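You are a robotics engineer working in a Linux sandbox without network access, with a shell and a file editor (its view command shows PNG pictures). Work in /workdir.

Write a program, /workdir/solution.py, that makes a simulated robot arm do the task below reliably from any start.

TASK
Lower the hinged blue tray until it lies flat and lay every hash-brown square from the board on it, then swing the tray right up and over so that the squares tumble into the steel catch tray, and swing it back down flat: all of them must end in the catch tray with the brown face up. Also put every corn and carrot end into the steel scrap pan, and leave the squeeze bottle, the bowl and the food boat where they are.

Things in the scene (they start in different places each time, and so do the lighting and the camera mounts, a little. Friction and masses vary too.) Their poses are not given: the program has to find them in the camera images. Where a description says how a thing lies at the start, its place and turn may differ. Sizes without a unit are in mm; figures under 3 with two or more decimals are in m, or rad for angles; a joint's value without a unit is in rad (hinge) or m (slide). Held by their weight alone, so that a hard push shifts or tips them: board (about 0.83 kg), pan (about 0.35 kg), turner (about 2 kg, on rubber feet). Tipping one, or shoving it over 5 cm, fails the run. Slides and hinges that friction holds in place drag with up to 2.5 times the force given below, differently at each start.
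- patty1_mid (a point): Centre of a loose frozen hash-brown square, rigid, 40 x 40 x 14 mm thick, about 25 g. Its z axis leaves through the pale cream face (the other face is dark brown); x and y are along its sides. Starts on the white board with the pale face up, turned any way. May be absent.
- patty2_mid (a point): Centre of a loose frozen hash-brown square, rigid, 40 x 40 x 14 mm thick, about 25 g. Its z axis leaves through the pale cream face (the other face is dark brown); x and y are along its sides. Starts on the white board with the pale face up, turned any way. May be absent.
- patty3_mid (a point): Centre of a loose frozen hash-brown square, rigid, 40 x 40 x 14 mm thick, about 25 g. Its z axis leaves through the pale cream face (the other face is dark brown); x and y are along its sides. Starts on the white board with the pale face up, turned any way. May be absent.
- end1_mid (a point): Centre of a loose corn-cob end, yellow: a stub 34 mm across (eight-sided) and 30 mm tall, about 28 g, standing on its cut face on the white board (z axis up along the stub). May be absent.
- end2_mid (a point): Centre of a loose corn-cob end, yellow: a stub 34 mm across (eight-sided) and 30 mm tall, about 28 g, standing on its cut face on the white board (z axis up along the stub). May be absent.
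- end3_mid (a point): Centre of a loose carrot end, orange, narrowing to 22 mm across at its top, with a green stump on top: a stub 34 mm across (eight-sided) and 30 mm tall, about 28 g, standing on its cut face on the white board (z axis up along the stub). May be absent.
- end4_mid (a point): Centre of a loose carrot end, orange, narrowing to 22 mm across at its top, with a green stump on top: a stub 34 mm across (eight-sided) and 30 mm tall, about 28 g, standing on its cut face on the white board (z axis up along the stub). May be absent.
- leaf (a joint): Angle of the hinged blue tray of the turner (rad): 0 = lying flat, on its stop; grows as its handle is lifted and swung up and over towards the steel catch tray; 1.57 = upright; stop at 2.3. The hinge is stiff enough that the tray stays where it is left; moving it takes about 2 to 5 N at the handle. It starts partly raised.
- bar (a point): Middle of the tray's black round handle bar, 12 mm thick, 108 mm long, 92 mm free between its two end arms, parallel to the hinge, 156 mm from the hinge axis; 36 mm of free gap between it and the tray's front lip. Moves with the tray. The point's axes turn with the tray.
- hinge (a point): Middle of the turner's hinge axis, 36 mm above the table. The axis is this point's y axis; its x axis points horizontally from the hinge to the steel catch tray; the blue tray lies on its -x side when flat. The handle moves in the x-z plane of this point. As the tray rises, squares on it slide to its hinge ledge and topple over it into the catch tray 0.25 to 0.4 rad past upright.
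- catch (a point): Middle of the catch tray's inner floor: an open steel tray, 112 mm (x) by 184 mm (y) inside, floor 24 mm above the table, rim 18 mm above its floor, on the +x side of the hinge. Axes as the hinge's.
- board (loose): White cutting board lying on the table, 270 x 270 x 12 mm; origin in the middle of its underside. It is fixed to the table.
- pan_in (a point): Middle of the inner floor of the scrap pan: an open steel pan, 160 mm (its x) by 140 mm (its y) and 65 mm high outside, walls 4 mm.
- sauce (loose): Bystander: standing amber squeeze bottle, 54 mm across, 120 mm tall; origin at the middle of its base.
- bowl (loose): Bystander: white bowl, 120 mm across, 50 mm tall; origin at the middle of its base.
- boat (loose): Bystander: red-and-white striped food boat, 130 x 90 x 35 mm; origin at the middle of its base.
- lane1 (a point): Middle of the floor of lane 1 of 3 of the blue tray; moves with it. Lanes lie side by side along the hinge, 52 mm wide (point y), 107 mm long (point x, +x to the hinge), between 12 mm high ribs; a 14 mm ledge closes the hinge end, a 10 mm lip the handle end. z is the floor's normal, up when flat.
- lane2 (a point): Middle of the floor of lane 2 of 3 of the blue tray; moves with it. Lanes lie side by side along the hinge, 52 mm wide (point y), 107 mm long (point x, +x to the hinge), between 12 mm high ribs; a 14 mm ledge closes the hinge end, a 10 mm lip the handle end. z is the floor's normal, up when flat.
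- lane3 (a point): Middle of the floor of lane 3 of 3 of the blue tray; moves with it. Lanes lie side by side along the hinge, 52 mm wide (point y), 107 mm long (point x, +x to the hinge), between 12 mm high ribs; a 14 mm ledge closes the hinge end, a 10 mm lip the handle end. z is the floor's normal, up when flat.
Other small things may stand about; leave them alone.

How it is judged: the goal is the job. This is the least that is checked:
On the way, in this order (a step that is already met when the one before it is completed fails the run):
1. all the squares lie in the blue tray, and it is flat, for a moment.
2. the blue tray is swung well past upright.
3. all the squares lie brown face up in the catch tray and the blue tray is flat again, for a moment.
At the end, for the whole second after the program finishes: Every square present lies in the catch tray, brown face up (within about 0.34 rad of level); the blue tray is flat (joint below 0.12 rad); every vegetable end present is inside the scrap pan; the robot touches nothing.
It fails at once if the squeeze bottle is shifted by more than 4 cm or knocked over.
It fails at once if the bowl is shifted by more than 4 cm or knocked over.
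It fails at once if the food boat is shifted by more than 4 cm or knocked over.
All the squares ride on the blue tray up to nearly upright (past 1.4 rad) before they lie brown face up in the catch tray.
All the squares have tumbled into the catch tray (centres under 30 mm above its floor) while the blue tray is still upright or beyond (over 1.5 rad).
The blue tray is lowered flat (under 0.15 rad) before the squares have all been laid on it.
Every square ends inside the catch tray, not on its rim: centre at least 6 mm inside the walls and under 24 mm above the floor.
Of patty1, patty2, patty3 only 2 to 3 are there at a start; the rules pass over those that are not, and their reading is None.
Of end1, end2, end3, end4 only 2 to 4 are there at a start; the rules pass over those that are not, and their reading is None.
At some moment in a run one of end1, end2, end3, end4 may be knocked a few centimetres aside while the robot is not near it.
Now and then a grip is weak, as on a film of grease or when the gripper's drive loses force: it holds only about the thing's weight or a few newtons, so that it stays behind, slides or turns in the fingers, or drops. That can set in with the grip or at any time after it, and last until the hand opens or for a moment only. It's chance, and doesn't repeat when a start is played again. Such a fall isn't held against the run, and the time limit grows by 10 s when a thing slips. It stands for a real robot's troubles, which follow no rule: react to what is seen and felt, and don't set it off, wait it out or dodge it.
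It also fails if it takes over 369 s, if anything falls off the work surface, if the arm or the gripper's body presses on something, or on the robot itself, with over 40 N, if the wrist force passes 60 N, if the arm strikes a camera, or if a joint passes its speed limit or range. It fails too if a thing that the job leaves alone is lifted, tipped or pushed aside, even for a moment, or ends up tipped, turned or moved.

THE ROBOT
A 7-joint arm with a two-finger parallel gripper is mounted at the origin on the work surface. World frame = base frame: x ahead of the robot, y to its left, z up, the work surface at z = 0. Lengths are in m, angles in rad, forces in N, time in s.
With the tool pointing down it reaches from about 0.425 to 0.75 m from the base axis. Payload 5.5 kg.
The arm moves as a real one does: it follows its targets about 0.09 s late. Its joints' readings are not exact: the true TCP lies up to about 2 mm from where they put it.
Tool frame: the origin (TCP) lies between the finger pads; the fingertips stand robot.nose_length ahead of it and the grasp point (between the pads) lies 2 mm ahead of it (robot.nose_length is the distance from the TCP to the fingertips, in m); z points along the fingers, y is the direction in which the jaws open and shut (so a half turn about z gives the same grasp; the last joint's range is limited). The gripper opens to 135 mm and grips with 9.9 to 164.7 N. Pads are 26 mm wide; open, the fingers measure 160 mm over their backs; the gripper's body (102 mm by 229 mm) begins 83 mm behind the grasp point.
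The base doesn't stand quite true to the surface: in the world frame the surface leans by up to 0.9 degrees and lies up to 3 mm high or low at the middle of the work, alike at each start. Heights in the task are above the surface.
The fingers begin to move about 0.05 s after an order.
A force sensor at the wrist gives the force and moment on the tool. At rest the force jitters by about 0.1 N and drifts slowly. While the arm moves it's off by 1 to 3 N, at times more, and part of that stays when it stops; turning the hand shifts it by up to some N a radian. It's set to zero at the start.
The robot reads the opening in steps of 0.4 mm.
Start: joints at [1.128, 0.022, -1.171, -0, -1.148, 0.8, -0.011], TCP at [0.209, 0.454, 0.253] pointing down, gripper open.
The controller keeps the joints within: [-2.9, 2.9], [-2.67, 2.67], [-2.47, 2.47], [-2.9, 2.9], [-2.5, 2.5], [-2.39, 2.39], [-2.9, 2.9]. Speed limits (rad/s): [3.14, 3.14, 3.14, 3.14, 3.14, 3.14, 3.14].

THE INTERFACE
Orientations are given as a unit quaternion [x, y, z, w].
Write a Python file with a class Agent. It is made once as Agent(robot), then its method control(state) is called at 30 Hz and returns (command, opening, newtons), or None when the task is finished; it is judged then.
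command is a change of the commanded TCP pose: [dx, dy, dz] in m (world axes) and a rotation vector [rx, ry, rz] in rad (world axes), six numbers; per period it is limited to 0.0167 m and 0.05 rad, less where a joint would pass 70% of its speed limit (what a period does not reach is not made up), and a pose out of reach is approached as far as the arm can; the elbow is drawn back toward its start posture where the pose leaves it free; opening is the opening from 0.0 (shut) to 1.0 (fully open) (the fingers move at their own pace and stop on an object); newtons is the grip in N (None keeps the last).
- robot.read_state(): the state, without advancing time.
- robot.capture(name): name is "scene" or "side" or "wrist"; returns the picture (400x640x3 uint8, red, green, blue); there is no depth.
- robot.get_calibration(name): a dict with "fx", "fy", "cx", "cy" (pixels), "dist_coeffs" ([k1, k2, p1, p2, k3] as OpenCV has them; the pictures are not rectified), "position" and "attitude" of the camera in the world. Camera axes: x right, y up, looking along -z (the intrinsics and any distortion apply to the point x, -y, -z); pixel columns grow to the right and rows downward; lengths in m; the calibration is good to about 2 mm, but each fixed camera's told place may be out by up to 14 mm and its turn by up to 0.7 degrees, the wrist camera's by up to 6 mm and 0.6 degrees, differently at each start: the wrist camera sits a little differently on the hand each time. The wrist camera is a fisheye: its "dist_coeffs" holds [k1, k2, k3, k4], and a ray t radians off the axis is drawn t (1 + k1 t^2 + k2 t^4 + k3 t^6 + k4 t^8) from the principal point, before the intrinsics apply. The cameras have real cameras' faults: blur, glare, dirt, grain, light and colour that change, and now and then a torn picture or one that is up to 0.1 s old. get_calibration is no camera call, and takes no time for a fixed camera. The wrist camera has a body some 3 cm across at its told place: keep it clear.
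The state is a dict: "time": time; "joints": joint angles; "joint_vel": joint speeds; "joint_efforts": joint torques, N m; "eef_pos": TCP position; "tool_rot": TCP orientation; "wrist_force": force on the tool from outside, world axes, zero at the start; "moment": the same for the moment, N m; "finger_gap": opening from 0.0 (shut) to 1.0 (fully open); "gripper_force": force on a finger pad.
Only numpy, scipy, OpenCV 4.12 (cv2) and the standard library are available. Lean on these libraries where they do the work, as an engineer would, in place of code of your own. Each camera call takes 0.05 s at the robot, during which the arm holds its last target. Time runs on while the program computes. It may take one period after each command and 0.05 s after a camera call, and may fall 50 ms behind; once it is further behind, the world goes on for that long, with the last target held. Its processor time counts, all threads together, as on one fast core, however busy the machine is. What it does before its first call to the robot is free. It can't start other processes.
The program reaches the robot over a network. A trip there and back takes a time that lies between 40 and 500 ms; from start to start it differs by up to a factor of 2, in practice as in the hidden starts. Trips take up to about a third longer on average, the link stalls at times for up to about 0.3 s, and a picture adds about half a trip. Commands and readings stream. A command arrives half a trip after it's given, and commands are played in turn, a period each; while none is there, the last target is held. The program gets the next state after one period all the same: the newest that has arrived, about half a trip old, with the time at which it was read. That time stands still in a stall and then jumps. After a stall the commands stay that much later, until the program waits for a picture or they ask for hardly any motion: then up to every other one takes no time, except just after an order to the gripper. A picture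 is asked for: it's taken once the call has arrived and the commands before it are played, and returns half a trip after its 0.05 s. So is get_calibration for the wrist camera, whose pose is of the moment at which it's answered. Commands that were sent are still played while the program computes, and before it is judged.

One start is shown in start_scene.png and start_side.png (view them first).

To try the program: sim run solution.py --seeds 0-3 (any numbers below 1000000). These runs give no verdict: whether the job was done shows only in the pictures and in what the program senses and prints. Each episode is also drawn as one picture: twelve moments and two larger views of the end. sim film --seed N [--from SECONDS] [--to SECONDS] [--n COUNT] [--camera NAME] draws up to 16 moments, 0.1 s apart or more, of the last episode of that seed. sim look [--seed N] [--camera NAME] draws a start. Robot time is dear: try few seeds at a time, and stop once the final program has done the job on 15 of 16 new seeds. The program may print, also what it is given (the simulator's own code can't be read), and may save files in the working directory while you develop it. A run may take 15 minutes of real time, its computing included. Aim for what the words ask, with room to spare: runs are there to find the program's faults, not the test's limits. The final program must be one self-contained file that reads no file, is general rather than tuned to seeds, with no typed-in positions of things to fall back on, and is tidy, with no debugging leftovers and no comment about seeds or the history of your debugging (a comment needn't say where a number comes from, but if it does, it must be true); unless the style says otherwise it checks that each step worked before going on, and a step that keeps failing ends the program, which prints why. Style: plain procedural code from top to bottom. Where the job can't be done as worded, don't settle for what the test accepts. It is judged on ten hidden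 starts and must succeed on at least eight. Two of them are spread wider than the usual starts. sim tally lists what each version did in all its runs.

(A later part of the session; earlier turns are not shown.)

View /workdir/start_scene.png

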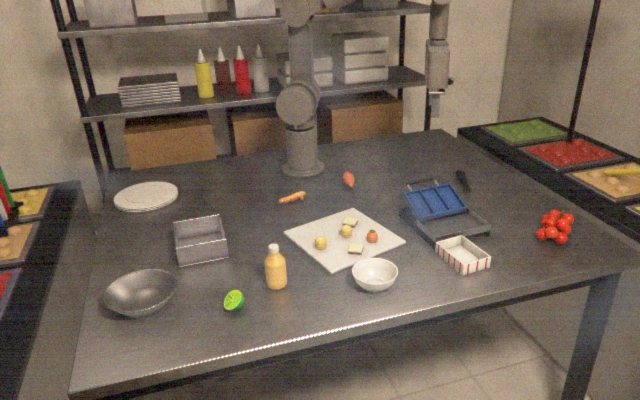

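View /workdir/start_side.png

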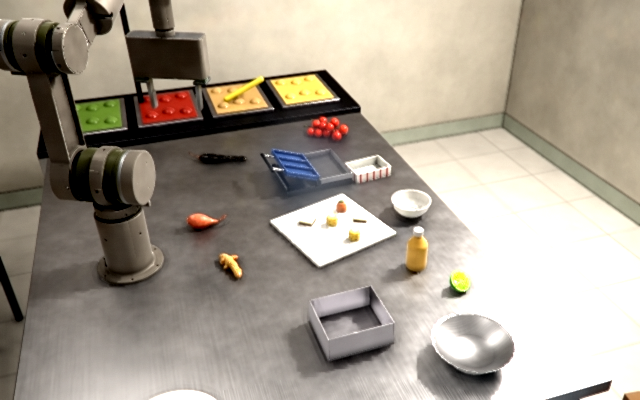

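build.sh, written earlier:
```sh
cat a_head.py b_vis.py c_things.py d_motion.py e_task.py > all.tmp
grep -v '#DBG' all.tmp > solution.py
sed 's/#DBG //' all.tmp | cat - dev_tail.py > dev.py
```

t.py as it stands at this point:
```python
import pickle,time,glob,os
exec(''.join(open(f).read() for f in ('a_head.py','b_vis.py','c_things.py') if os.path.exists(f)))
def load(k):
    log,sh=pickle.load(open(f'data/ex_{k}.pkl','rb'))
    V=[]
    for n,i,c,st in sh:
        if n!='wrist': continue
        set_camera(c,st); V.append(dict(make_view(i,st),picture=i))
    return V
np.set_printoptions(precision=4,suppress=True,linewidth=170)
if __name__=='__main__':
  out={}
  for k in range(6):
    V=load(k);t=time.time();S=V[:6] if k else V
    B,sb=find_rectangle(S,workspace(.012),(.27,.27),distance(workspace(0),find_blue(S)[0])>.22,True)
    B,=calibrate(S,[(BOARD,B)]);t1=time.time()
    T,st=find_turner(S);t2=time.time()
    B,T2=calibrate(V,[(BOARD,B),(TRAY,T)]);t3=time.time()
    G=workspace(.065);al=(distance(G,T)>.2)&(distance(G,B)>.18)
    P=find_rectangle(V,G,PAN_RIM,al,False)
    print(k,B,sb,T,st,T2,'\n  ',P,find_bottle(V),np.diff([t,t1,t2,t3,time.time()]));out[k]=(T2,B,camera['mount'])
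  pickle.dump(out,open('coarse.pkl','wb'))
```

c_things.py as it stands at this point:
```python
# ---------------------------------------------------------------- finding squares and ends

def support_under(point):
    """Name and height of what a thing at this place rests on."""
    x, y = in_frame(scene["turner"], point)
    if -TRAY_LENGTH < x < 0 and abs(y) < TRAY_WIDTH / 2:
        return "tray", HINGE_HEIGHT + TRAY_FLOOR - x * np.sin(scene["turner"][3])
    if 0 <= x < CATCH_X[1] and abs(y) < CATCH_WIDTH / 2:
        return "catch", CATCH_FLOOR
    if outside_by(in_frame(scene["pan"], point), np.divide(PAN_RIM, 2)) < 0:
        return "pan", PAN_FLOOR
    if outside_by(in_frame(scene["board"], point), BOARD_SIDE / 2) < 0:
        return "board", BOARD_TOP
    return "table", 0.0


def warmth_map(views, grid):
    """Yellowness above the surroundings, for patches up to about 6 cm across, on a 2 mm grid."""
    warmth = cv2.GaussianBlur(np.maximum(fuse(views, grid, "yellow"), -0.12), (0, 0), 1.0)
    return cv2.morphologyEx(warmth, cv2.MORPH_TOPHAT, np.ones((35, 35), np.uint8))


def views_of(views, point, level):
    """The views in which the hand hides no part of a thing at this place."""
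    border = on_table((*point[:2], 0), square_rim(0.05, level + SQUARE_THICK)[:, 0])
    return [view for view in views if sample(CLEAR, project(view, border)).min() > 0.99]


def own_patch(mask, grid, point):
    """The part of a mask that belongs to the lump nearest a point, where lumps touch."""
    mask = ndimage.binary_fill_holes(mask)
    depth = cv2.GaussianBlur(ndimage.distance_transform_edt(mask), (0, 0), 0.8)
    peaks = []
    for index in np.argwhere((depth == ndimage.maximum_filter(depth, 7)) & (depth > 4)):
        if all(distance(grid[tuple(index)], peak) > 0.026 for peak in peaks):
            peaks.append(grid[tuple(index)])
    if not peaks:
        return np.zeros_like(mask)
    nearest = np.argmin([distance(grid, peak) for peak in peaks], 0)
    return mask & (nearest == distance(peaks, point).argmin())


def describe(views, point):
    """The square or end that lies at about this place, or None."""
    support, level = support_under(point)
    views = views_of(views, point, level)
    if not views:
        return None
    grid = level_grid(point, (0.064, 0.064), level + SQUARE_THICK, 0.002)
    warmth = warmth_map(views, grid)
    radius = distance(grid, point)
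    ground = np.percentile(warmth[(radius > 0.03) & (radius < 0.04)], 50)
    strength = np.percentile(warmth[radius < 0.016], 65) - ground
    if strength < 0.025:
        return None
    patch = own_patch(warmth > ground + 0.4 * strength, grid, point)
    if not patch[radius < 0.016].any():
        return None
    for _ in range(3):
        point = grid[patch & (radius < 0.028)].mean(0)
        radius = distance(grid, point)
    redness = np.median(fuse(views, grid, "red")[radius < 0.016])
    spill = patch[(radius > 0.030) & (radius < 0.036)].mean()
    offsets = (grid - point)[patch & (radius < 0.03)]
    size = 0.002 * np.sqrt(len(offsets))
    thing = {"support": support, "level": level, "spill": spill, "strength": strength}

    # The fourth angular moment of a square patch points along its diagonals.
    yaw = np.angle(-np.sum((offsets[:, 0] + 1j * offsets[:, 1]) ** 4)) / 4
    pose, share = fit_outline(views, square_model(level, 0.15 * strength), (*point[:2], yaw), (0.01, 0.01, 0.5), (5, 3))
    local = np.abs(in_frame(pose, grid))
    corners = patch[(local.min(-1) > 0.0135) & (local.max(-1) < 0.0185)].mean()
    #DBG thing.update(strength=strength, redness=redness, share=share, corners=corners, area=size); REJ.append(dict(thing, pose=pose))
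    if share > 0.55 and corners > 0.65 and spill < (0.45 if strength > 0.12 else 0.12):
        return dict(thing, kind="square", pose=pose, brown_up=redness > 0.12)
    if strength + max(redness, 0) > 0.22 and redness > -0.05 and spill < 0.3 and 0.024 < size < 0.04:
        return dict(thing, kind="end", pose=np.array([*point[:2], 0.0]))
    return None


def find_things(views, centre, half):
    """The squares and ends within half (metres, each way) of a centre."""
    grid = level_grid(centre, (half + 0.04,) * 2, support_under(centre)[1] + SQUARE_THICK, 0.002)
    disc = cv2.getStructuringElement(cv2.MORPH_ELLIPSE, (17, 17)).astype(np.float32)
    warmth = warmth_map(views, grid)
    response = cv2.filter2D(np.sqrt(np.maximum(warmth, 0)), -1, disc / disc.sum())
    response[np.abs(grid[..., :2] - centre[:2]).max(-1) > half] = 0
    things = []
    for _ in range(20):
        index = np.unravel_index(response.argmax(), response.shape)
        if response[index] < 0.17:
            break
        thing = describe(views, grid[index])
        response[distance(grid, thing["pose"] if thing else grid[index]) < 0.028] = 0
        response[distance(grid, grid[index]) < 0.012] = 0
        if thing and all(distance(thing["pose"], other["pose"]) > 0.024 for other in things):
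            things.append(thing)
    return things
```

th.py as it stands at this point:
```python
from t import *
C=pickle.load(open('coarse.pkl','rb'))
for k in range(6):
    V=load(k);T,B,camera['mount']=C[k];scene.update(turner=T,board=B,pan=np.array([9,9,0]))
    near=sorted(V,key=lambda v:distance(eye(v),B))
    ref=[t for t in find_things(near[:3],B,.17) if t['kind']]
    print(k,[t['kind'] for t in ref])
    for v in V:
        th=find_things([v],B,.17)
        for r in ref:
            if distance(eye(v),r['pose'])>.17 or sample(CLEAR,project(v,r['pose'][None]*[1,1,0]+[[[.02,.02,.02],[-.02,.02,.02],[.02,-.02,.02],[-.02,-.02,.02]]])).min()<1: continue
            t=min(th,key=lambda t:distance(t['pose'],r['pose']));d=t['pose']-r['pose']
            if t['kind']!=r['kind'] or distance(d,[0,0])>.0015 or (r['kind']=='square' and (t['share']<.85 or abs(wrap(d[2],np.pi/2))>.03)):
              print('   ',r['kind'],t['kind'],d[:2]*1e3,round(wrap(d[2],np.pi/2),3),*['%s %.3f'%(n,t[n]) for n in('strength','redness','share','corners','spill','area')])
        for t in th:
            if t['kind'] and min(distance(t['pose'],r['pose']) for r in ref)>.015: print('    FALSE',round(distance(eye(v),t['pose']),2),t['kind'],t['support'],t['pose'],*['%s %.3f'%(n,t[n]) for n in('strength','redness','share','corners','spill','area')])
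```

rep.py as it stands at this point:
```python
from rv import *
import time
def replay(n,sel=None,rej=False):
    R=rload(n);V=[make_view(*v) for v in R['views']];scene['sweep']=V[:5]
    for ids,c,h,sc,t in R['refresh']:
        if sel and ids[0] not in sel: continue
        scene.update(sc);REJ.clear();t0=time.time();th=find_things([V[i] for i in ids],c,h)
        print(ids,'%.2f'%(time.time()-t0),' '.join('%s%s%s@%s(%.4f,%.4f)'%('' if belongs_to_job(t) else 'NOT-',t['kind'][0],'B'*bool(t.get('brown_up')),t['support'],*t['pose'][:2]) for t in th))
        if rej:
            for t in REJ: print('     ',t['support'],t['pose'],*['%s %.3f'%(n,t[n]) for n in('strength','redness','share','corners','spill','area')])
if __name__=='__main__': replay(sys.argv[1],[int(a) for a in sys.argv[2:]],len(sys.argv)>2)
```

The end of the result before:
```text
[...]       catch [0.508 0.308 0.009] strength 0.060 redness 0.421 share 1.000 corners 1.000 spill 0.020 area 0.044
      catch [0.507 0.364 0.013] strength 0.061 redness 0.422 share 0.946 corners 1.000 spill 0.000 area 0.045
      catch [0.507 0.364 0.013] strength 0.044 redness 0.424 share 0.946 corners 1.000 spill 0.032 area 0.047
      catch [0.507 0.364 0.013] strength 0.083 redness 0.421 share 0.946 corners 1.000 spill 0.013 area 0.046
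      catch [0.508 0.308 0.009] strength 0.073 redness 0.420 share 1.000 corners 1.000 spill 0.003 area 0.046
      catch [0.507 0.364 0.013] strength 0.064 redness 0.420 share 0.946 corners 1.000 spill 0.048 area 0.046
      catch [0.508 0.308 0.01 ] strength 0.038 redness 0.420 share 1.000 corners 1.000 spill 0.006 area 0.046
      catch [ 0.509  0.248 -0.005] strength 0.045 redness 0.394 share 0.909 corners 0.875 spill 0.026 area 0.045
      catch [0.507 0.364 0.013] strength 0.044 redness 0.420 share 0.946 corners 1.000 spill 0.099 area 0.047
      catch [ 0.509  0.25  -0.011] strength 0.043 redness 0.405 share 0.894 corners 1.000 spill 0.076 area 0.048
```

```bash
cd /workdir; python3 - <<'E'
s=open('c_things.py').read()
i=s.index('    disc = cv2');j=s.index('    things = []')
s=s[:i]+'''    disc = cv2.getStructuringElement(cv2.MORPH_ELLIPSE, (11, 11))
    response = cv2.GaussianBlur(cv2.erode(warmth_map(views, grid), disc), (0, 0), 1.5)
    response[np.abs(grid[..., :2] - centre[:2]).max(-1) > half] = 0
'''+s[j:]
s=s.replace("response[index] < 0.17","response[index] < 0.025")
s=s.replace('''        response[distance(grid, thing["pose"] if thing else grid[index]) < 0.028] = 0
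        response[distance(grid, grid[index]) < 0.012] = 0
''','''        response[distance(grid, grid[index]) < 0.022] = 0
''').replace("range(20)","range(16)")
s=s.replace('''    redness = np.median(fuse(views, grid, "red")[radius < 0.016])
''','''    yellowness, redness = (np.median(fuse(views, grid, channel)[radius < 0.016]) for channel in ("yellow", "red"))
    if min(yellowness, strength) < (0.025 if support == "board" else 0.07):
        return None
''').replace("thing.update(strength=strength,","thing.update(yel=yellowness, strength=strength,")
open('c_things.py','w').write(s)
E
sh build.sh; sed -i "s/in('strength'/in('yel','strength'/" rep.py; python3 rep.py 816325; python3 rep.py 816325 17 19 31
cat > th.py <<'E'
from t import *
C=pickle.load(open('coarse.pkl','rb'))
for k in range(6):
    V=load(k);T,B,camera['mount']=C[k];scene.update(turner=T,board=B,pan=np.array([9,9,0]))
    near=sorted(V,key=lambda v:distance(eye(v),B))
    ref=find_things(near[:3],B,.185)
    print(k,[t['kind']+t['support'] for t in ref])
    for v in V:
        if distance(eye(v),B)>.3: continue
        th=find_things([v],B,.17)
        for r in ref:
            if distance(eye(v),r['pose'])>.17 or not views_of([v],r['pose'],.012): continue
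            t=[t for t in th if distance(t['pose'],r['pose'])<.004 and t['kind']==r['kind']]
            if not t: print('   MISS',r,distance(eye(v),r['pose']))
        for t in th:
            if min(distance(t['pose'],r['pose']) for r in ref)>.015: print('    FALSE',round(distance(eye(v),t['pose']),2),t)
E
python3 th.py
```

```text
[5, 6, 7] 0.11 e@board(0.5873,0.0497) e@board(0.4697,-0.0909) e@board(0.6072,-0.0331) e@board(0.4275,-0.0247) s@board(0.6016,-0.1269) s@board(0.5319,-0.0644) s@board(0.4700,0.0843)
[12] 0.03 e@board(0.5869,0.0497) s@board(0.4695,0.0841)
[13] 0.02 e@board(0.4391,-0.0465) e@board(0.4239,-0.0132)
[14] 0.02 e@board(0.6067,-0.0326) s@board(0.5312,-0.0640)
[15] 0.02 s@board(0.6016,-0.1259) s@board(0.5314,-0.0635)
[16] 0.01 s@tray(0.4064,0.2492)
[17] 0.02 e@board(0.4233,-0.0175) s@board(0.4701,0.0844)
[18] 0.02 s@tray(0.4065,0.2506) s@tray(0.4063,0.3054)
[19, 20] 0.05 s@tray(0.4068,0.2517) s@tray(0.4067,0.3080)
[21, 22] 0.04 s@tray(0.4078,0.2517) s@tray(0.4076,0.3082)
[23, 24] 0.18 e@board(0.4415,-0.0484) s@tray(0.4078,0.2516) s@tray(0.4069,0.3078) e@board(0.4243,-0.0178) s@board(0.5319,-0.0655)
[25, 26] 0.07 e@board(0.4409,-0.0482) e@board(0.4235,-0.0169) s@board(0.5319,-0.0650)
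[27] 0.03 e@board(0.4410,-0.0471) e@board(0.4229,-0.0159) s@board(0.5325,-0.0636)
[28] 0.01 s@tray(0.4060,0.3656)
[29, 30] 0.10 e@board(0.4403,-0.0475) NOT-e@table(0.2614,-0.1307) e@board(0.4242,-0.0160)
[31] 0.03 e@board(0.4258,-0.0170)
[32, 33] 0.05 e@pan(0.4677,-0.4450) e@pan(0.4259,-0.4411) e@pan(0.4268,-0.3932)
[34, 35] 0.05 e@pan(0.4678,-0.4455) e@pan(0.4252,-0.4419) e@pan(0.4266,-0.3936)
[36, 37] 0.06 e@board(0.4420,-0.0501) e@pan(0.4250,-0.4016) e@pan(0.4242,-0.4464) e@pan(0.4672,-0.4446)
[38] 0.02 e@board(0.4413,-0.0486)
[39, 40] 0.02 sB@catch(0.5078,0.3070) sB@catch(0.5073,0.3642)
[41, 42] 0.04 sB@catch(0.5082,0.3073) sB@catch(0.5094,0.2505) sB@catch(0.5077,0.3639)
[17] 0.03 e@board(0.4233,-0.0175) s@board(0.4701,0.0844)
      board [ 0.423 -0.018  0.669] yel 0.468 strength 0.422 redness 0.108 share 0.286 corners 0.000 spill 0.000 area 0.033
      board [ 0.47   0.084 -0.049] yel 0.158 strength 0.131 redness 0.029 share 1.000 corners 1.000 spill 0.000 area 0.043
[19, 20] 0.08 s@tray(0.4068,0.2517) s@tray(0.4067,0.3080)
      table [0.21  0.119 0.416] yel 0.484 strength 0.098 redness 0.486 share 0.536 corners 0.885 spill 0.373 area 0.047
      tray [0.407 0.252 0.001] yel 0.215 strength 0.335 redness 0.032 share 0.982 corners 1.000 spill 0.000 area 0.041
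      tray [0.407 0.308 0.015] yel 0.211 strength 0.332 redness 0.032 share 0.911 corners 1.000 spill 0.000 area 0.041
      table [0.201 0.116 0.353] yel 0.467 strength 0.465 redness 0.488 share 0.464 corners 1.000 spill 0.308 area 0.047
[31] 0.03 e@board(0.4258,-0.0170)
      board [ 0.429 -0.021  1.18 ] yel 0.594 strength 0.523 redness 0.118 share 0.179 corners 0.185 spill 0.000 area 0.034
      board [ 0.419  0.052 -0.75 ] yel 0.057 strength 0.047 redness -0.000 share 0.000 corners 0.320 spill 0.038 area 0.030
      board [ 0.445  0.049 -0.717] yel 0.060 strength 0.049 redness 0.001 share 0.000 corners 0.500 spill 0.212 area 0.040
0 ['endboard', 'endboard', 'endboard', 'squareboard', 'squareboard', 'endboard', 'squareboard']
1 ['endboard', 'endboard', 'squareboard', 'squareboard', 'squareboard']
2 ['endboard', 'endboard', 'endboard', 'squareboard', 'squareboard']
3 ['endboard', 'endboard', 'squareboard', 'squareboard', 'endboard', 'squareboard', 'endboard', 'squaretable']
   MISS {'support': 'board', 'level': 0.012, 'spill': np.float64(0.0), 'strength': np.float32(0.14155783), 'kind': 'square', 'pose': array([ 0.508 , -0.1953,  0.2356]), 'brown_up': np.False_} 0.14116007502639355
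4 ['endboard', 'endboard', 'endboard', 'endboard', 'squareboard', 'squareboard', 'squareboard']
5 ['endboard', 'endboard', 'endboard', 'endboard', 'squareboard', 'squareboard']
```

```bash
cd /workdir; sed -i 's/spill < (0.45 if strength > 0.12 else 0.12)/spill < (0.25 if strength > 0.12 else 0.12)/' c_things.py; sh build.sh; time sim run dev.py --seeds 0,2,3,4 2>&1 | cut -c1-230
```

```text
seed 0: ran (200.92 s, 0.92 s of it while the program computed)
  peaks (forces smoothed over 0.04 s; joint_speed as a share of its limit): {'wrist_N': 21.36, 'joint_speed': 0.5}
  printed:
    25.9    [5, 6, 7] e@board(0.530,-0.075) e@board(0.609,0.035) e@board(0.621,0.102) s@board(0.467,0.006) s@board(0.602,-0.072) s@board(0.542,0.008) e@board(0.432,0.110)
    25.9 found {'square': 3, 'end': 4}
    34.2    lead 0.05 True [-5. -7. -0.] [6. 6. 5.] gap 12-12
    37.8    press -1.2 [ 0.7 -4.9 15.1]
    43.3    turner [ 0.5419  0.3279 -0.1192  0.05  ] -> [ 0.5425  0.3272 -0.1171 -0.0165]
    43.3 the tray stands at -0.02 rad
    45.9    [12] e@board(0.607,0.032) e@board(0.619,0.100) s@board(0.539,0.006) e@board(0.530,-0.075) s@board(0.467,0.006) s@board(0.602,-0.072) e@board(0.432,0.110)
    56.5    [13] e@board(0.530,-0.075) s@board(0.602,-0.071) s@board(0.536,0.009) s@board(0.468,0.011) e@board(0.558,0.051) e@board(0.607,0.032) e@board(0.432,0.110) e@pan(0.617,-0.261)
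    66.5    [14] e@board(0.555,0.048) s@board(0.601,-0.073) s@board(0.468,0.011) e@board(0.432,0.110) e@pan(0.617,-0.261) e@pan(0.655,-0.215)
    66.5 the end is not where it was
    71.2    [15, 16] e@board(0.556,0.049) s@board(0.601,-0.072) e@pan(0.637,-0.227) s@board(0.468,0.011) e@board(0.432,0.110) e@pan(0.617,-0.261)
    74.7    [17, 18] e@pan(0.638,-0.226) e@pan(0.611,-0.260) e@board(0.557,0.050) s@board(0.602,-0.072) s@board(0.535,0.006) e@board(0.434,0.107)
    78.4    [19, 20] e@board(0.558,0.049) s@board(0.468,0.007) s@board(0.602,-0.072) s@board(0.536,0.005) e@board(0.432,0.110) e@pan(0.638,-0.226) e@pan(0.611,-0.260)
    80.8    [21] e@board(0.431,0.110) s@board(0.468,0.006) s@board(0.536,0.004) e@board(0.558,0.049) s@board(0.602,-0.072) e@pan(0.638,-0.226) e@pan(0.611,-0.260)
    86.6 an end fell from the hand
    89.8    [22, 23] e@board(0.430,0.109) e@board(0.559,0.047) s@board(0.469,0.005) s@board(0.536,0.004) s@board(0.603,-0.072) e@pan(0.638,-0.226) e@pan(0.611,-0.260)
    91.7    [24] e@board(0.429,0.109) s@board(0.468,0.006) s@board(0.536,0.004) e@board(0.559,0.047) s@board(0.603,-0.072) e@pan(0.638,-0.226) e@pan(0.611,-0.260)
    102.8    [25] e@board(0.557,0.047) s@board(0.535,0.004) s@board(0.464,0.005) s@board(0.601,-0.072) e@pan(0.638,-0.226) e@pan(0.611,-0.260) e@pan(0.615,-0.217)
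    115.2    [26] s@board(0.601,-0.072) s@board(0.534,0.006) s@board(0.464,0.005) e@pan(0.638,-0.226) e@pan(0.611,-0.260) e@pan(0.615,-0.217) e@pan(0.657,-0.259)
    125.2    [27] s@tray(0.482,0.278) s@board(0.534,0.006) s@board(0.464,0.005) e@pan(0.638,-0.226) e@pan(0.611,-0.260) e@pan(0.615,-0.217) e@pan(0.657,-0.259)
    125.2    lanes [array([-54. , -55.9])]
    127.8    [28] s@board(0.536,0.005) s@board(0.468,0.006) s@tray(0.482,0.278) e@pan(0.638,-0.226) e@pan(0.611,-0.260) e@pan(0.615,-0.217) e@pan(0.657,-0.259)
    137.6    [29] s@tray(0.483,0.278) s@tray(0.490,0.335) s@board(0.536,0.005) e@pan(0.638,-0.226) e@pan(0.611,-0.260) e@pan(0.615,-0.217) e@pan(0.657,-0.259)
    137.6    lanes [array([-53.5, -55.8]), array([-53.4,   1.2])]
    140.2    [30] s@board(0.536,0.005) s@tray(0.483,0.278) s@tray(0.490,0.335) e@pan(0.638,-0.226) e@pan(0.611,-0.260) e@pan(0.615,-0.217) e@pan(0.657,-0.259)
    150.0    [31] s@tray(0.483,0.277) s@tray(0.489,0.333) e@pan(0.638,-0.226) e@pan(0.611,-0.260) e@pan(0.615,-0.217) e@pan(0.657,-0.259)
    150.0    lanes [array([-53.6, -56.8]), array([-53.7,  -0.3])]
    154.4    [32, 33] s@tray(0.484,0.278) s@tray(0.490,0.333) s@tray(0.496,0.390) e@pan(0.638,-0.226) e@pan(0.611,-0.260) e@pan(0.615,-0.217) e@pan(0.657,-0.259)
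    160.3    [34, 35] e@pan(0.564,-0.194) e@pan(0.640,-0.224) e@pan(0.657,-0.260) e@pan(0.609,-0.259) s@tray(0.484,0.278) s@tray(0.490,0.333) s@tray(0.496,0.390)
    163.8    [36, 37] e@pan(0.564,-0.194) e@pan(0.640,-0.224) e@pan(0.657,-0.260) e@pan(0.609,-0.259) s@tray(0.484,0.278) s@tray(0.490,0.333) s@tray(0.496,0.390)
    172.4    lead 0.85 True [ -5.  -3. -10.] [6. 4. 3.] gap 11-11
    177.9    lead 2.18 True [-6. -2. -9.] [2. 3. 6.] gap 10-16
    182.9    lead 0.85 True [-4. -6. -4.] [6. 1. 6.] gap 16-16
    188.1    lead 0.05 True [-11.  -1.  -7.] [6. 8. 8.] gap 10-16
    193.6    press -6.0 [-8.2  1.3  1.7]
    198.9    turner [ 0.5425  0.3272 -0.1171  0.05  ] -> [ 0.5388  0.3269 -0.1023  0.0331]
    198.9 the tray stands at 0.03 rad
    198.9    [38, 39] sB@catch(0.577,0.266) sB@catch(0.589,0.379) sB@catch(0.583,0.322) e@pan(0.564,-0.194) e@pan(0.640,-0.224) e@pan(0.657,-0.260) e@pan(0.609,-0.259)
    198.9 done
    198.9 final [array([ 44., -57.]), array([44., 57.]), array([44., -0.])]
    198.9 data/r_809378.pkl
seed 2: ran (217.62 s, 1.16 s of it while the program computed)
  peaks (forces smoothed over 0.04 s; joint_speed as a share of its limit): {'wrist_N': 25.89, 'joint_speed': 0.57}
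  printed:
    26.7    [5, 6, 7] e@board(0.608,-0.160) e@board(0.653,-0.108) s@board(0.460,-0.013) e@board(0.474,-0.121) s@board(0.507,-0.196) s@board(0.589,0.003) e@board(0.543,-0.091)
    26.7 found {'square': 3, 'end': 4}
    33.9    lead 0.05 True [-3. -2.  1.] [3. 5. 3.] gap 11-12
    39.0    press -5.0 [-10.    0.7  15.2]
    44.9    turner [ 0.5527  0.3707 -0.0833  0.05  ] -> [ 0.5532  0.3707 -0.0798  0.004 ]
    44.9 the tray stands at 0.00 rad
    48.0    [12] e@board(0.608,-0.161) s@board(0.459,-0.013) e@board(0.654,-0.108) s@board(0.589,0.003) e@board(0.473,-0.121) s@board(0.507,-0.196)
    48.0 the end is not where it was
    51.8    [13, 14] s@board(0.460,-0.014) e@board(0.543,-0.091) e@board(0.445,-0.085) e@board(0.607,-0.163) e@board(0.651,-0.109) s@board(0.507,-0.196) s@board(0.589,0.001) e@board(0.474,-0.120)
    53.9    [15] e@board(0.543,-0.092) e@board(0.605,-0.161) e@board(0.650,-0.108) s@board(0.587,0.004) s@board(0.460,-0.014) e@board(0.445,-0.085) s@board(0.507,-0.196) e@board(0.474,-0.120)
    65.3    [16] e@board(0.541,-0.091) e@board(0.443,-0.085) s@board(0.507,-0.197) s@board(0.462,-0.012) s@board(0.588,0.002) e@board(0.605,-0.161) e@pan(0.415,-0.391)
    65.3 the end is not where it was
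    68.4    [17] e@board(0.543,-0.091) e@board(0.444,-0.085) s@board(0.508,-0.196) s@board(0.463,-0.012) s@board(0.588,0.002) e@board(0.605,-0.161) e@pan(0.415,-0.391)
    79.7    [18] s@board(0.504,-0.196) e@board(0.606,-0.159) s@board(0.463,-0.012) s@board(0.588,0.002) e@pan(0.415,-0.391) e@pan(0.369,-0.429)
    92.1    [19, 20] e@pan(0.361,-0.430) e@pan(0.409,-0.434) e@pan(0.425,-0.397) s@board(0.504,-0.196) s@board(0.463,-0.012) s@board(0.588,0.002)
    95.5    [21, 22] e@pan(0.410,-0.434) e@pan(0.426,-0.399) e@pan(0.361,-0.430) s@board(0.504,-0.196) s@board(0.463,-0.012) s@board(0.588,0.002)
    99.1    [23, 24] e@pan(0.362,-0.429) e@pan(0.408,-0.437) e@pan(0.425,-0.401) s@board(0.508,-0.194) e@board(0.544,-0.091) s@board(0.463,-0.012) s@board(0.588,0.002)
    101.8    [25] e@board(0.542,-0.092) s@board(0.459,-0.012) s@board(0.507,-0.196) e@pan(0.362,-0.429) e@pan(0.408,-0.437) e@pan(0.425,-0.401)
    114.0    [26, 27] e@pan(0.410,-0.434) e@pan(0.426,-0.399) e@pan(0.361,-0.430) e@pan(0.389,-0.378) s@board(0.459,-0.012)
    117.8    [28, 29] e@pan(0.410,-0.434) e@pan(0.426,-0.398) e@pan(0.361,-0.430) e@pan(0.389,-0.378) s@board(0.459,-0.012)
    121.2    [30, 31] e@pan(0.362,-0.430) e@pan(0.408,-0.438) e@pan(0.424,-0.402) e@pan(0.389,-0.380) s@board(0.508,-0.195) s@board(0.459,-0.012)
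    125.1    [32, 33] s@board(0.508,-0.196) s@board(0.588,0.003) e@pan(0.362,-0.430) e@pan(0.408,-0.438) e@pan(0.424,-0.402) e@pan(0.389,-0.380)
    129.3    [34, 35] s@board(0.589,0.000) s@board(0.462,-0.014) s@board(0.508,-0.196) e@pan(0.362,-0.430) e@pan(0.408,-0.438) e@pan(0.424,-0.402) e@pan(0.389,-0.380)
    131.5    [36] s@board(0.588,0.001) s@board(0.462,-0.015) s@board(0.508,-0.196) e@pan(0.362,-0.430) e@pan(0.408,-0.438) e@pan(0.424,-0.402) e@pan(0.389,-0.380)
    141.4    [37] s@tray(0.495,0.320) s@board(0.462,-0.015) s@board(0.508,-0.196) e@pan(0.362,-0.430) e@pan(0.408,-0.438) e@pan(0.424,-0.402) e@pan(0.389,-0.380)
    141.4    lanes [array([-54.2, -54.8])]
    143.6    [38] s@board(0.463,-0.014) s@tray(0.495,0.320) s@board(0.508,-0.196) e@pan(0.362,-0.430) e@pan(0.408,-0.438) e@pan(0.424,-0.402) e@pan(0.389,-0.380)
    154.0    [39] s@tray(0.501,0.377) s@tray(0.495,0.318) s@board(0.508,-0.196) e@pan(0.362,-0.430) e@pan(0.408,-0.438) e@pan(0.424,-0.402) e@pan(0.389,-0.380)
    154.0    lanes [array([-53.1,   2.4]), array([-54. , -57.4])]
    157.0    [40] s@board(0.507,-0.195) s@tray(0.501,0.377) s@tray(0.495,0.318) e@pan(0.362,-0.430) e@pan(0.408,-0.438) e@pan(0.424,-0.402) e@pan(0.389,-0.380)
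    168.0    [41] s@tray(0.505,0.434) s@tray(0.501,0.375) s@tray(0.495,0.319) e@pan(0.362,-0.430) e@pan(0.408,-0.438) e@pan(0.424,-0.402) e@pan(0.389,-0.380)
    168.0    lanes [array([-53.1,  59. ]), array([-52.6,   0.5]), array([-53.6, -56.6])]
    174.0    [42, 43] e@pan(0.361,-0.430) e@pan(0.426,-0.398) e@pan(0.409,-0.435) e@pan(0.389,-0.378) s@tray(0.505,0.434) s@tray(0.501,0.375) s@tray(0.495,0.319)
    178.8    [44, 45] e@pan(0.361,-0.430) e@pan(0.426,-0.398) e@pan(0.409,-0.435) e@pan(0.389,-0.378) s@tray(0.505,0.434) s@tray(0.501,0.375) s@tray(0.495,0.319)
    188.6    lead 0.85 True [-9. -3. -6.] [5. 5. 6.] gap 12-12
    194.1    lead 2.18 True [-14.  -4.  -3.] [ 1.  2. 15.] gap 11-16
    199.1    lead 0.85 True [-5. -5. -5.] [5. 3. 4.] gap 16-16
    203.0    lead 0.05 True [-4. -3. -8.] [8. 4. 3.] gap 12-16
    206.3    press -0.6 [-7.1 -4.2 17.8]
    212.2    turner [ 0.5532  0.3707 -0.0798  0.05  ] -> [ 0.554   0.3698 -0.076   0.0049]
    212.2 the tray stands at 0.00 rad
    212.2    [46, 47] sB@catch(0.602,0.424) sB@catch(0.597,0.367) e@pan(0.361,-0.430) e@pan(0.426,-0.398) e@pan(0.409,-0.435) e@pan(0.389,-0.378)
    215.6    [48, 49] sB@catch(0.597,0.367) sB@catch(0.592,0.310) sB@catch(0.602,0.423) e@pan(0.361,-0.430) e@pan(0.426,-0.398) e@pan(0.409,-0.435) e@pan(0.389,-0.378)
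    215.6 done
    215.6 final [array([43.,  0.]), array([ 42., -57.]), array([44., 57.])]
    215.6 data/r_825671.pkl
seed 3: ran (169.85 s, 0.57 s of it while the program computed)
  peaks (forces smoothed over 0.04 s; joint_speed as a share of its limit): {'wrist_N': 22.58, 'joint_speed': 0.65}
  printed:
    27.1    [5, 6, 7] e@board(0.646,-0.078) e@board(0.616,0.054) s@board(0.483,-0.081) s@board(0.518,0.099) s@board(0.556,-0.027)
    27.1 found {'square': 3, 'end': 2}
    33.4    lead 0.05 True [-4. -4.  1.] [5. 6. 4.] gap 11-11
    38.8    press -5.8 [-6.  -7.5 15.5]
    44.7    turner [0.5032 0.3203 0.0053 0.05  ] -> [ 0.5033  0.3198  0.0086 -0.0158]
    44.7 the tray stands at -0.02 rad
    47.2    [12] e@board(0.622,-0.008) e@board(0.615,0.053) s@board(0.556,-0.028) s@board(0.517,0.099) e@board(0.646,-0.078) s@board(0.483,-0.081)
    59.4    [13] e@board(0.622,-0.003) s@board(0.556,-0.024) s@board(0.517,0.099) s@board(0.483,-0.081) e@pan(0.425,-0.357)
    59.4 the end is not where it was
    62.0    [14] e@board(0.623,-0.006) s@board(0.516,0.100) s@board(0.556,-0.027) s@board(0.483,-0.081) e@pan(0.425,-0.357)
    73.4    [15] s@board(0.483,-0.080) s@board(0.557,-0.026) s@board(0.516,0.100) e@pan(0.425,-0.357) e@pan(0.383,-0.399)
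    83.7    [16] s@tray(0.451,0.264) s@board(0.557,-0.026) s@board(0.516,0.100) e@pan(0.425,-0.357) e@pan(0.383,-0.399)
    83.7    lanes [array([-52.7, -55.7])]
    86.6    [17] s@board(0.518,0.098) s@board(0.557,-0.028) s@tray(0.451,0.264) e@pan(0.425,-0.357) e@pan(0.383,-0.399)
    96.9    [18] s@tray(0.450,0.320) s@board(0.557,-0.028) s@tray(0.451,0.264) e@pan(0.425,-0.357) e@pan(0.383,-0.399)
    96.9    lanes [array([-53. ,   0.8]), array([-52.7, -55.7])]
    99.8    [19] s@board(0.556,-0.026) s@tray(0.450,0.320) s@tray(0.451,0.264) e@pan(0.425,-0.357) e@pan(0.383,-0.399)
    106.0 a square fell from the hand
    107.0    [20] s@board(0.555,-0.027) s@tray(0.450,0.320) s@tray(0.451,0.264) e@pan(0.425,-0.357) e@pan(0.383,-0.399)
    107.0    lanes [array([-53. ,   0.8]), array([-52.7, -55.7])]
    109.5    [21] s@board(0.555,-0.026) s@tray(0.450,0.320) s@tray(0.451,0.264) e@pan(0.425,-0.357) e@pan(0.383,-0.399)
    120.0    [22] s@tray(0.450,0.374) s@tray(0.450,0.320) s@tray(0.451,0.264) e@pan(0.425,-0.357) e@pan(0.383,-0.399)
    120.0    lanes [array([-53.2,  55.2]), array([-53. ,   0.8]), array([-52.7, -55.7])]
    126.5    [23, 24] e@pan(0.343,-0.404) e@pan(0.414,-0.351) s@tray(0.450,0.374) s@tray(0.450,0.320) s@tray(0.451,0.264)
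    131.6    [25, 26] e@pan(0.343,-0.404) e@pan(0.414,-0.351) s@tray(0.450,0.374) s@tray(0.450,0.320) s@tray(0.451,0.264)
    140.3    lead 0.85 True [ -7.  -2. -11.] [5. 4. 5.] gap 11-11
    145.8    lead 2.18 True [ -7.  -2. -12.] [3. 4. 7.] gap 10-16
    151.1    lead 0.85 True [-2. -6. -1.] [9. 4. 8.] gap 16-16
    156.2    lead 0.05 True [-11.  -3.  -5.] [ 7.  6. 10.] gap 10-16
    161.7    press -6.0 [-9.2  1.1  3. ]
    167.7    turner [0.5033 0.3198 0.0086 0.05  ] -> [0.4997 0.3187 0.0196 0.0313]
    167.7 the tray stands at 0.03 rad
    167.7    [27, 28] sB@catch(0.545,0.264) sB@catch(0.543,0.320) sB@catch(0.543,0.375) e@pan(0.343,-0.404) e@pan(0.414,-0.351)
    167.7 done
    167.7 final [array([ 44., -56.]), array([43.,  1.]), array([44., 56.])]
    167.7 data/r_828079.pkl
seed 4: ran (147.24 s, 0.72 s of it while the program computed)
  peaks (forces smoothed over 0.04 s; joint_speed as a share of its limit): {'wrist_N': 25.17, 'joint_speed': 0.51}
  printed:
    26.2    [5, 6, 7] e@board(0.611,-0.267) e@board(0.628,-0.183) e@board(0.460,-0.228) s@board(0.472,-0.151) s@board(0.528,-0.076)
    26.2 found {'square': 2, 'end': 3}
    32.2    lead 0.05 True [-2. -1.  2.] [6. 7. 5.] gap 11-12
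    37.3    press -5.0 [-7.9 -2.3 15.3]
    43.1    turner [ 0.5382  0.2857 -0.0071  0.05  ] -> [ 0.5385  0.285  -0.0058 -0.0015]
    43.1 the tray stands at -0.00 rad
    46.2    [12] e@board(0.611,-0.267) e@board(0.628,-0.184) s@board(0.529,-0.077) e@board(0.460,-0.228) s@board(0.472,-0.151)
    57.2    [13] e@board(0.611,-0.267) s@board(0.529,-0.077) e@board(0.460,-0.228) s@board(0.472,-0.151) e@pan(0.566,-0.390)
    68.6    [14] e@board(0.462,-0.226) s@board(0.473,-0.151) s@board(0.529,-0.077) e@pan(0.566,-0.390) e@pan(0.522,-0.430)
    79.1    [15] s@board(0.530,-0.077) s@board(0.474,-0.152) e@pan(0.566,-0.390) e@pan(0.522,-0.430) e@pan(0.562,-0.434)
    88.9    [16] s@tray(0.485,0.229) s@board(0.530,-0.077) e@pan(0.566,-0.390) e@pan(0.522,-0.430) e@pan(0.562,-0.434)
    88.9    lanes [array([-53. , -56.4])]
    91.5    [17] s@board(0.529,-0.077) s@tray(0.485,0.229) e@pan(0.566,-0.390) e@pan(0.522,-0.430) e@pan(0.562,-0.434)
    101.5    [18] s@tray(0.485,0.284) s@tray(0.485,0.229) e@pan(0.566,-0.390) e@pan(0.522,-0.430) e@pan(0.562,-0.434)
    101.5    lanes [array([-53.7,  -0.8]), array([-53. , -56.4])]
    107.4    [19, 20] e@pan(0.507,-0.433) e@pan(0.575,-0.392) e@pan(0.548,-0.434) s@tray(0.485,0.284) s@tray(0.485,0.229)
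    111.6    [21, 22] e@pan(0.507,-0.433) e@pan(0.575,-0.392) e@pan(0.548,-0.434) s@tray(0.485,0.284) s@tray(0.485,0.229)
    121.6    lead 0.85 True [-10.  -2.  -8.] [1. 3. 4.] gap 12-12
    127.1    lead 2.18 True [-17.  -3.  -3.] [ 1.  2. 19.] gap 11-16
    132.1    lead 0.85 True [-3. -5. -3.] [5. 2. 2.] gap 16-16
    137.2    lead 0.05 True [ 0. -6. -5.] [11.  2.  4.] gap 12-16
    139.8    press 1.2 [ 4.1 -3.6 15.1]
    145.3    turner [ 0.5385  0.285  -0.0058  0.05  ] -> [ 0.5388  0.2849 -0.0037 -0.0012]
    145.3 the tray stands at -0.00 rad
    145.3    [23, 24] sB@catch(0.582,0.229) sB@catch(0.582,0.285) e@pan(0.507,-0.433) e@pan(0.575,-0.392) e@pan(0.548,-0.434)
    145.3 done
    145.3 final [array([ 44., -56.]), array([44., -0.])]
    145.3 data/r_823848.pkl
seed 0 drawn, picture: /workdir/pics/film_13_0.png
seed 2 drawn, picture: /workdir/pics/film_13_2.png
seed 3 drawn, picture: /workdir/pics/film_13_3.png
seed 4 drawn, picture: /workdir/pics/film_13_4.png
4 run

real	3m53.642s
user	0m0.036s
sys	0m0.004s
```

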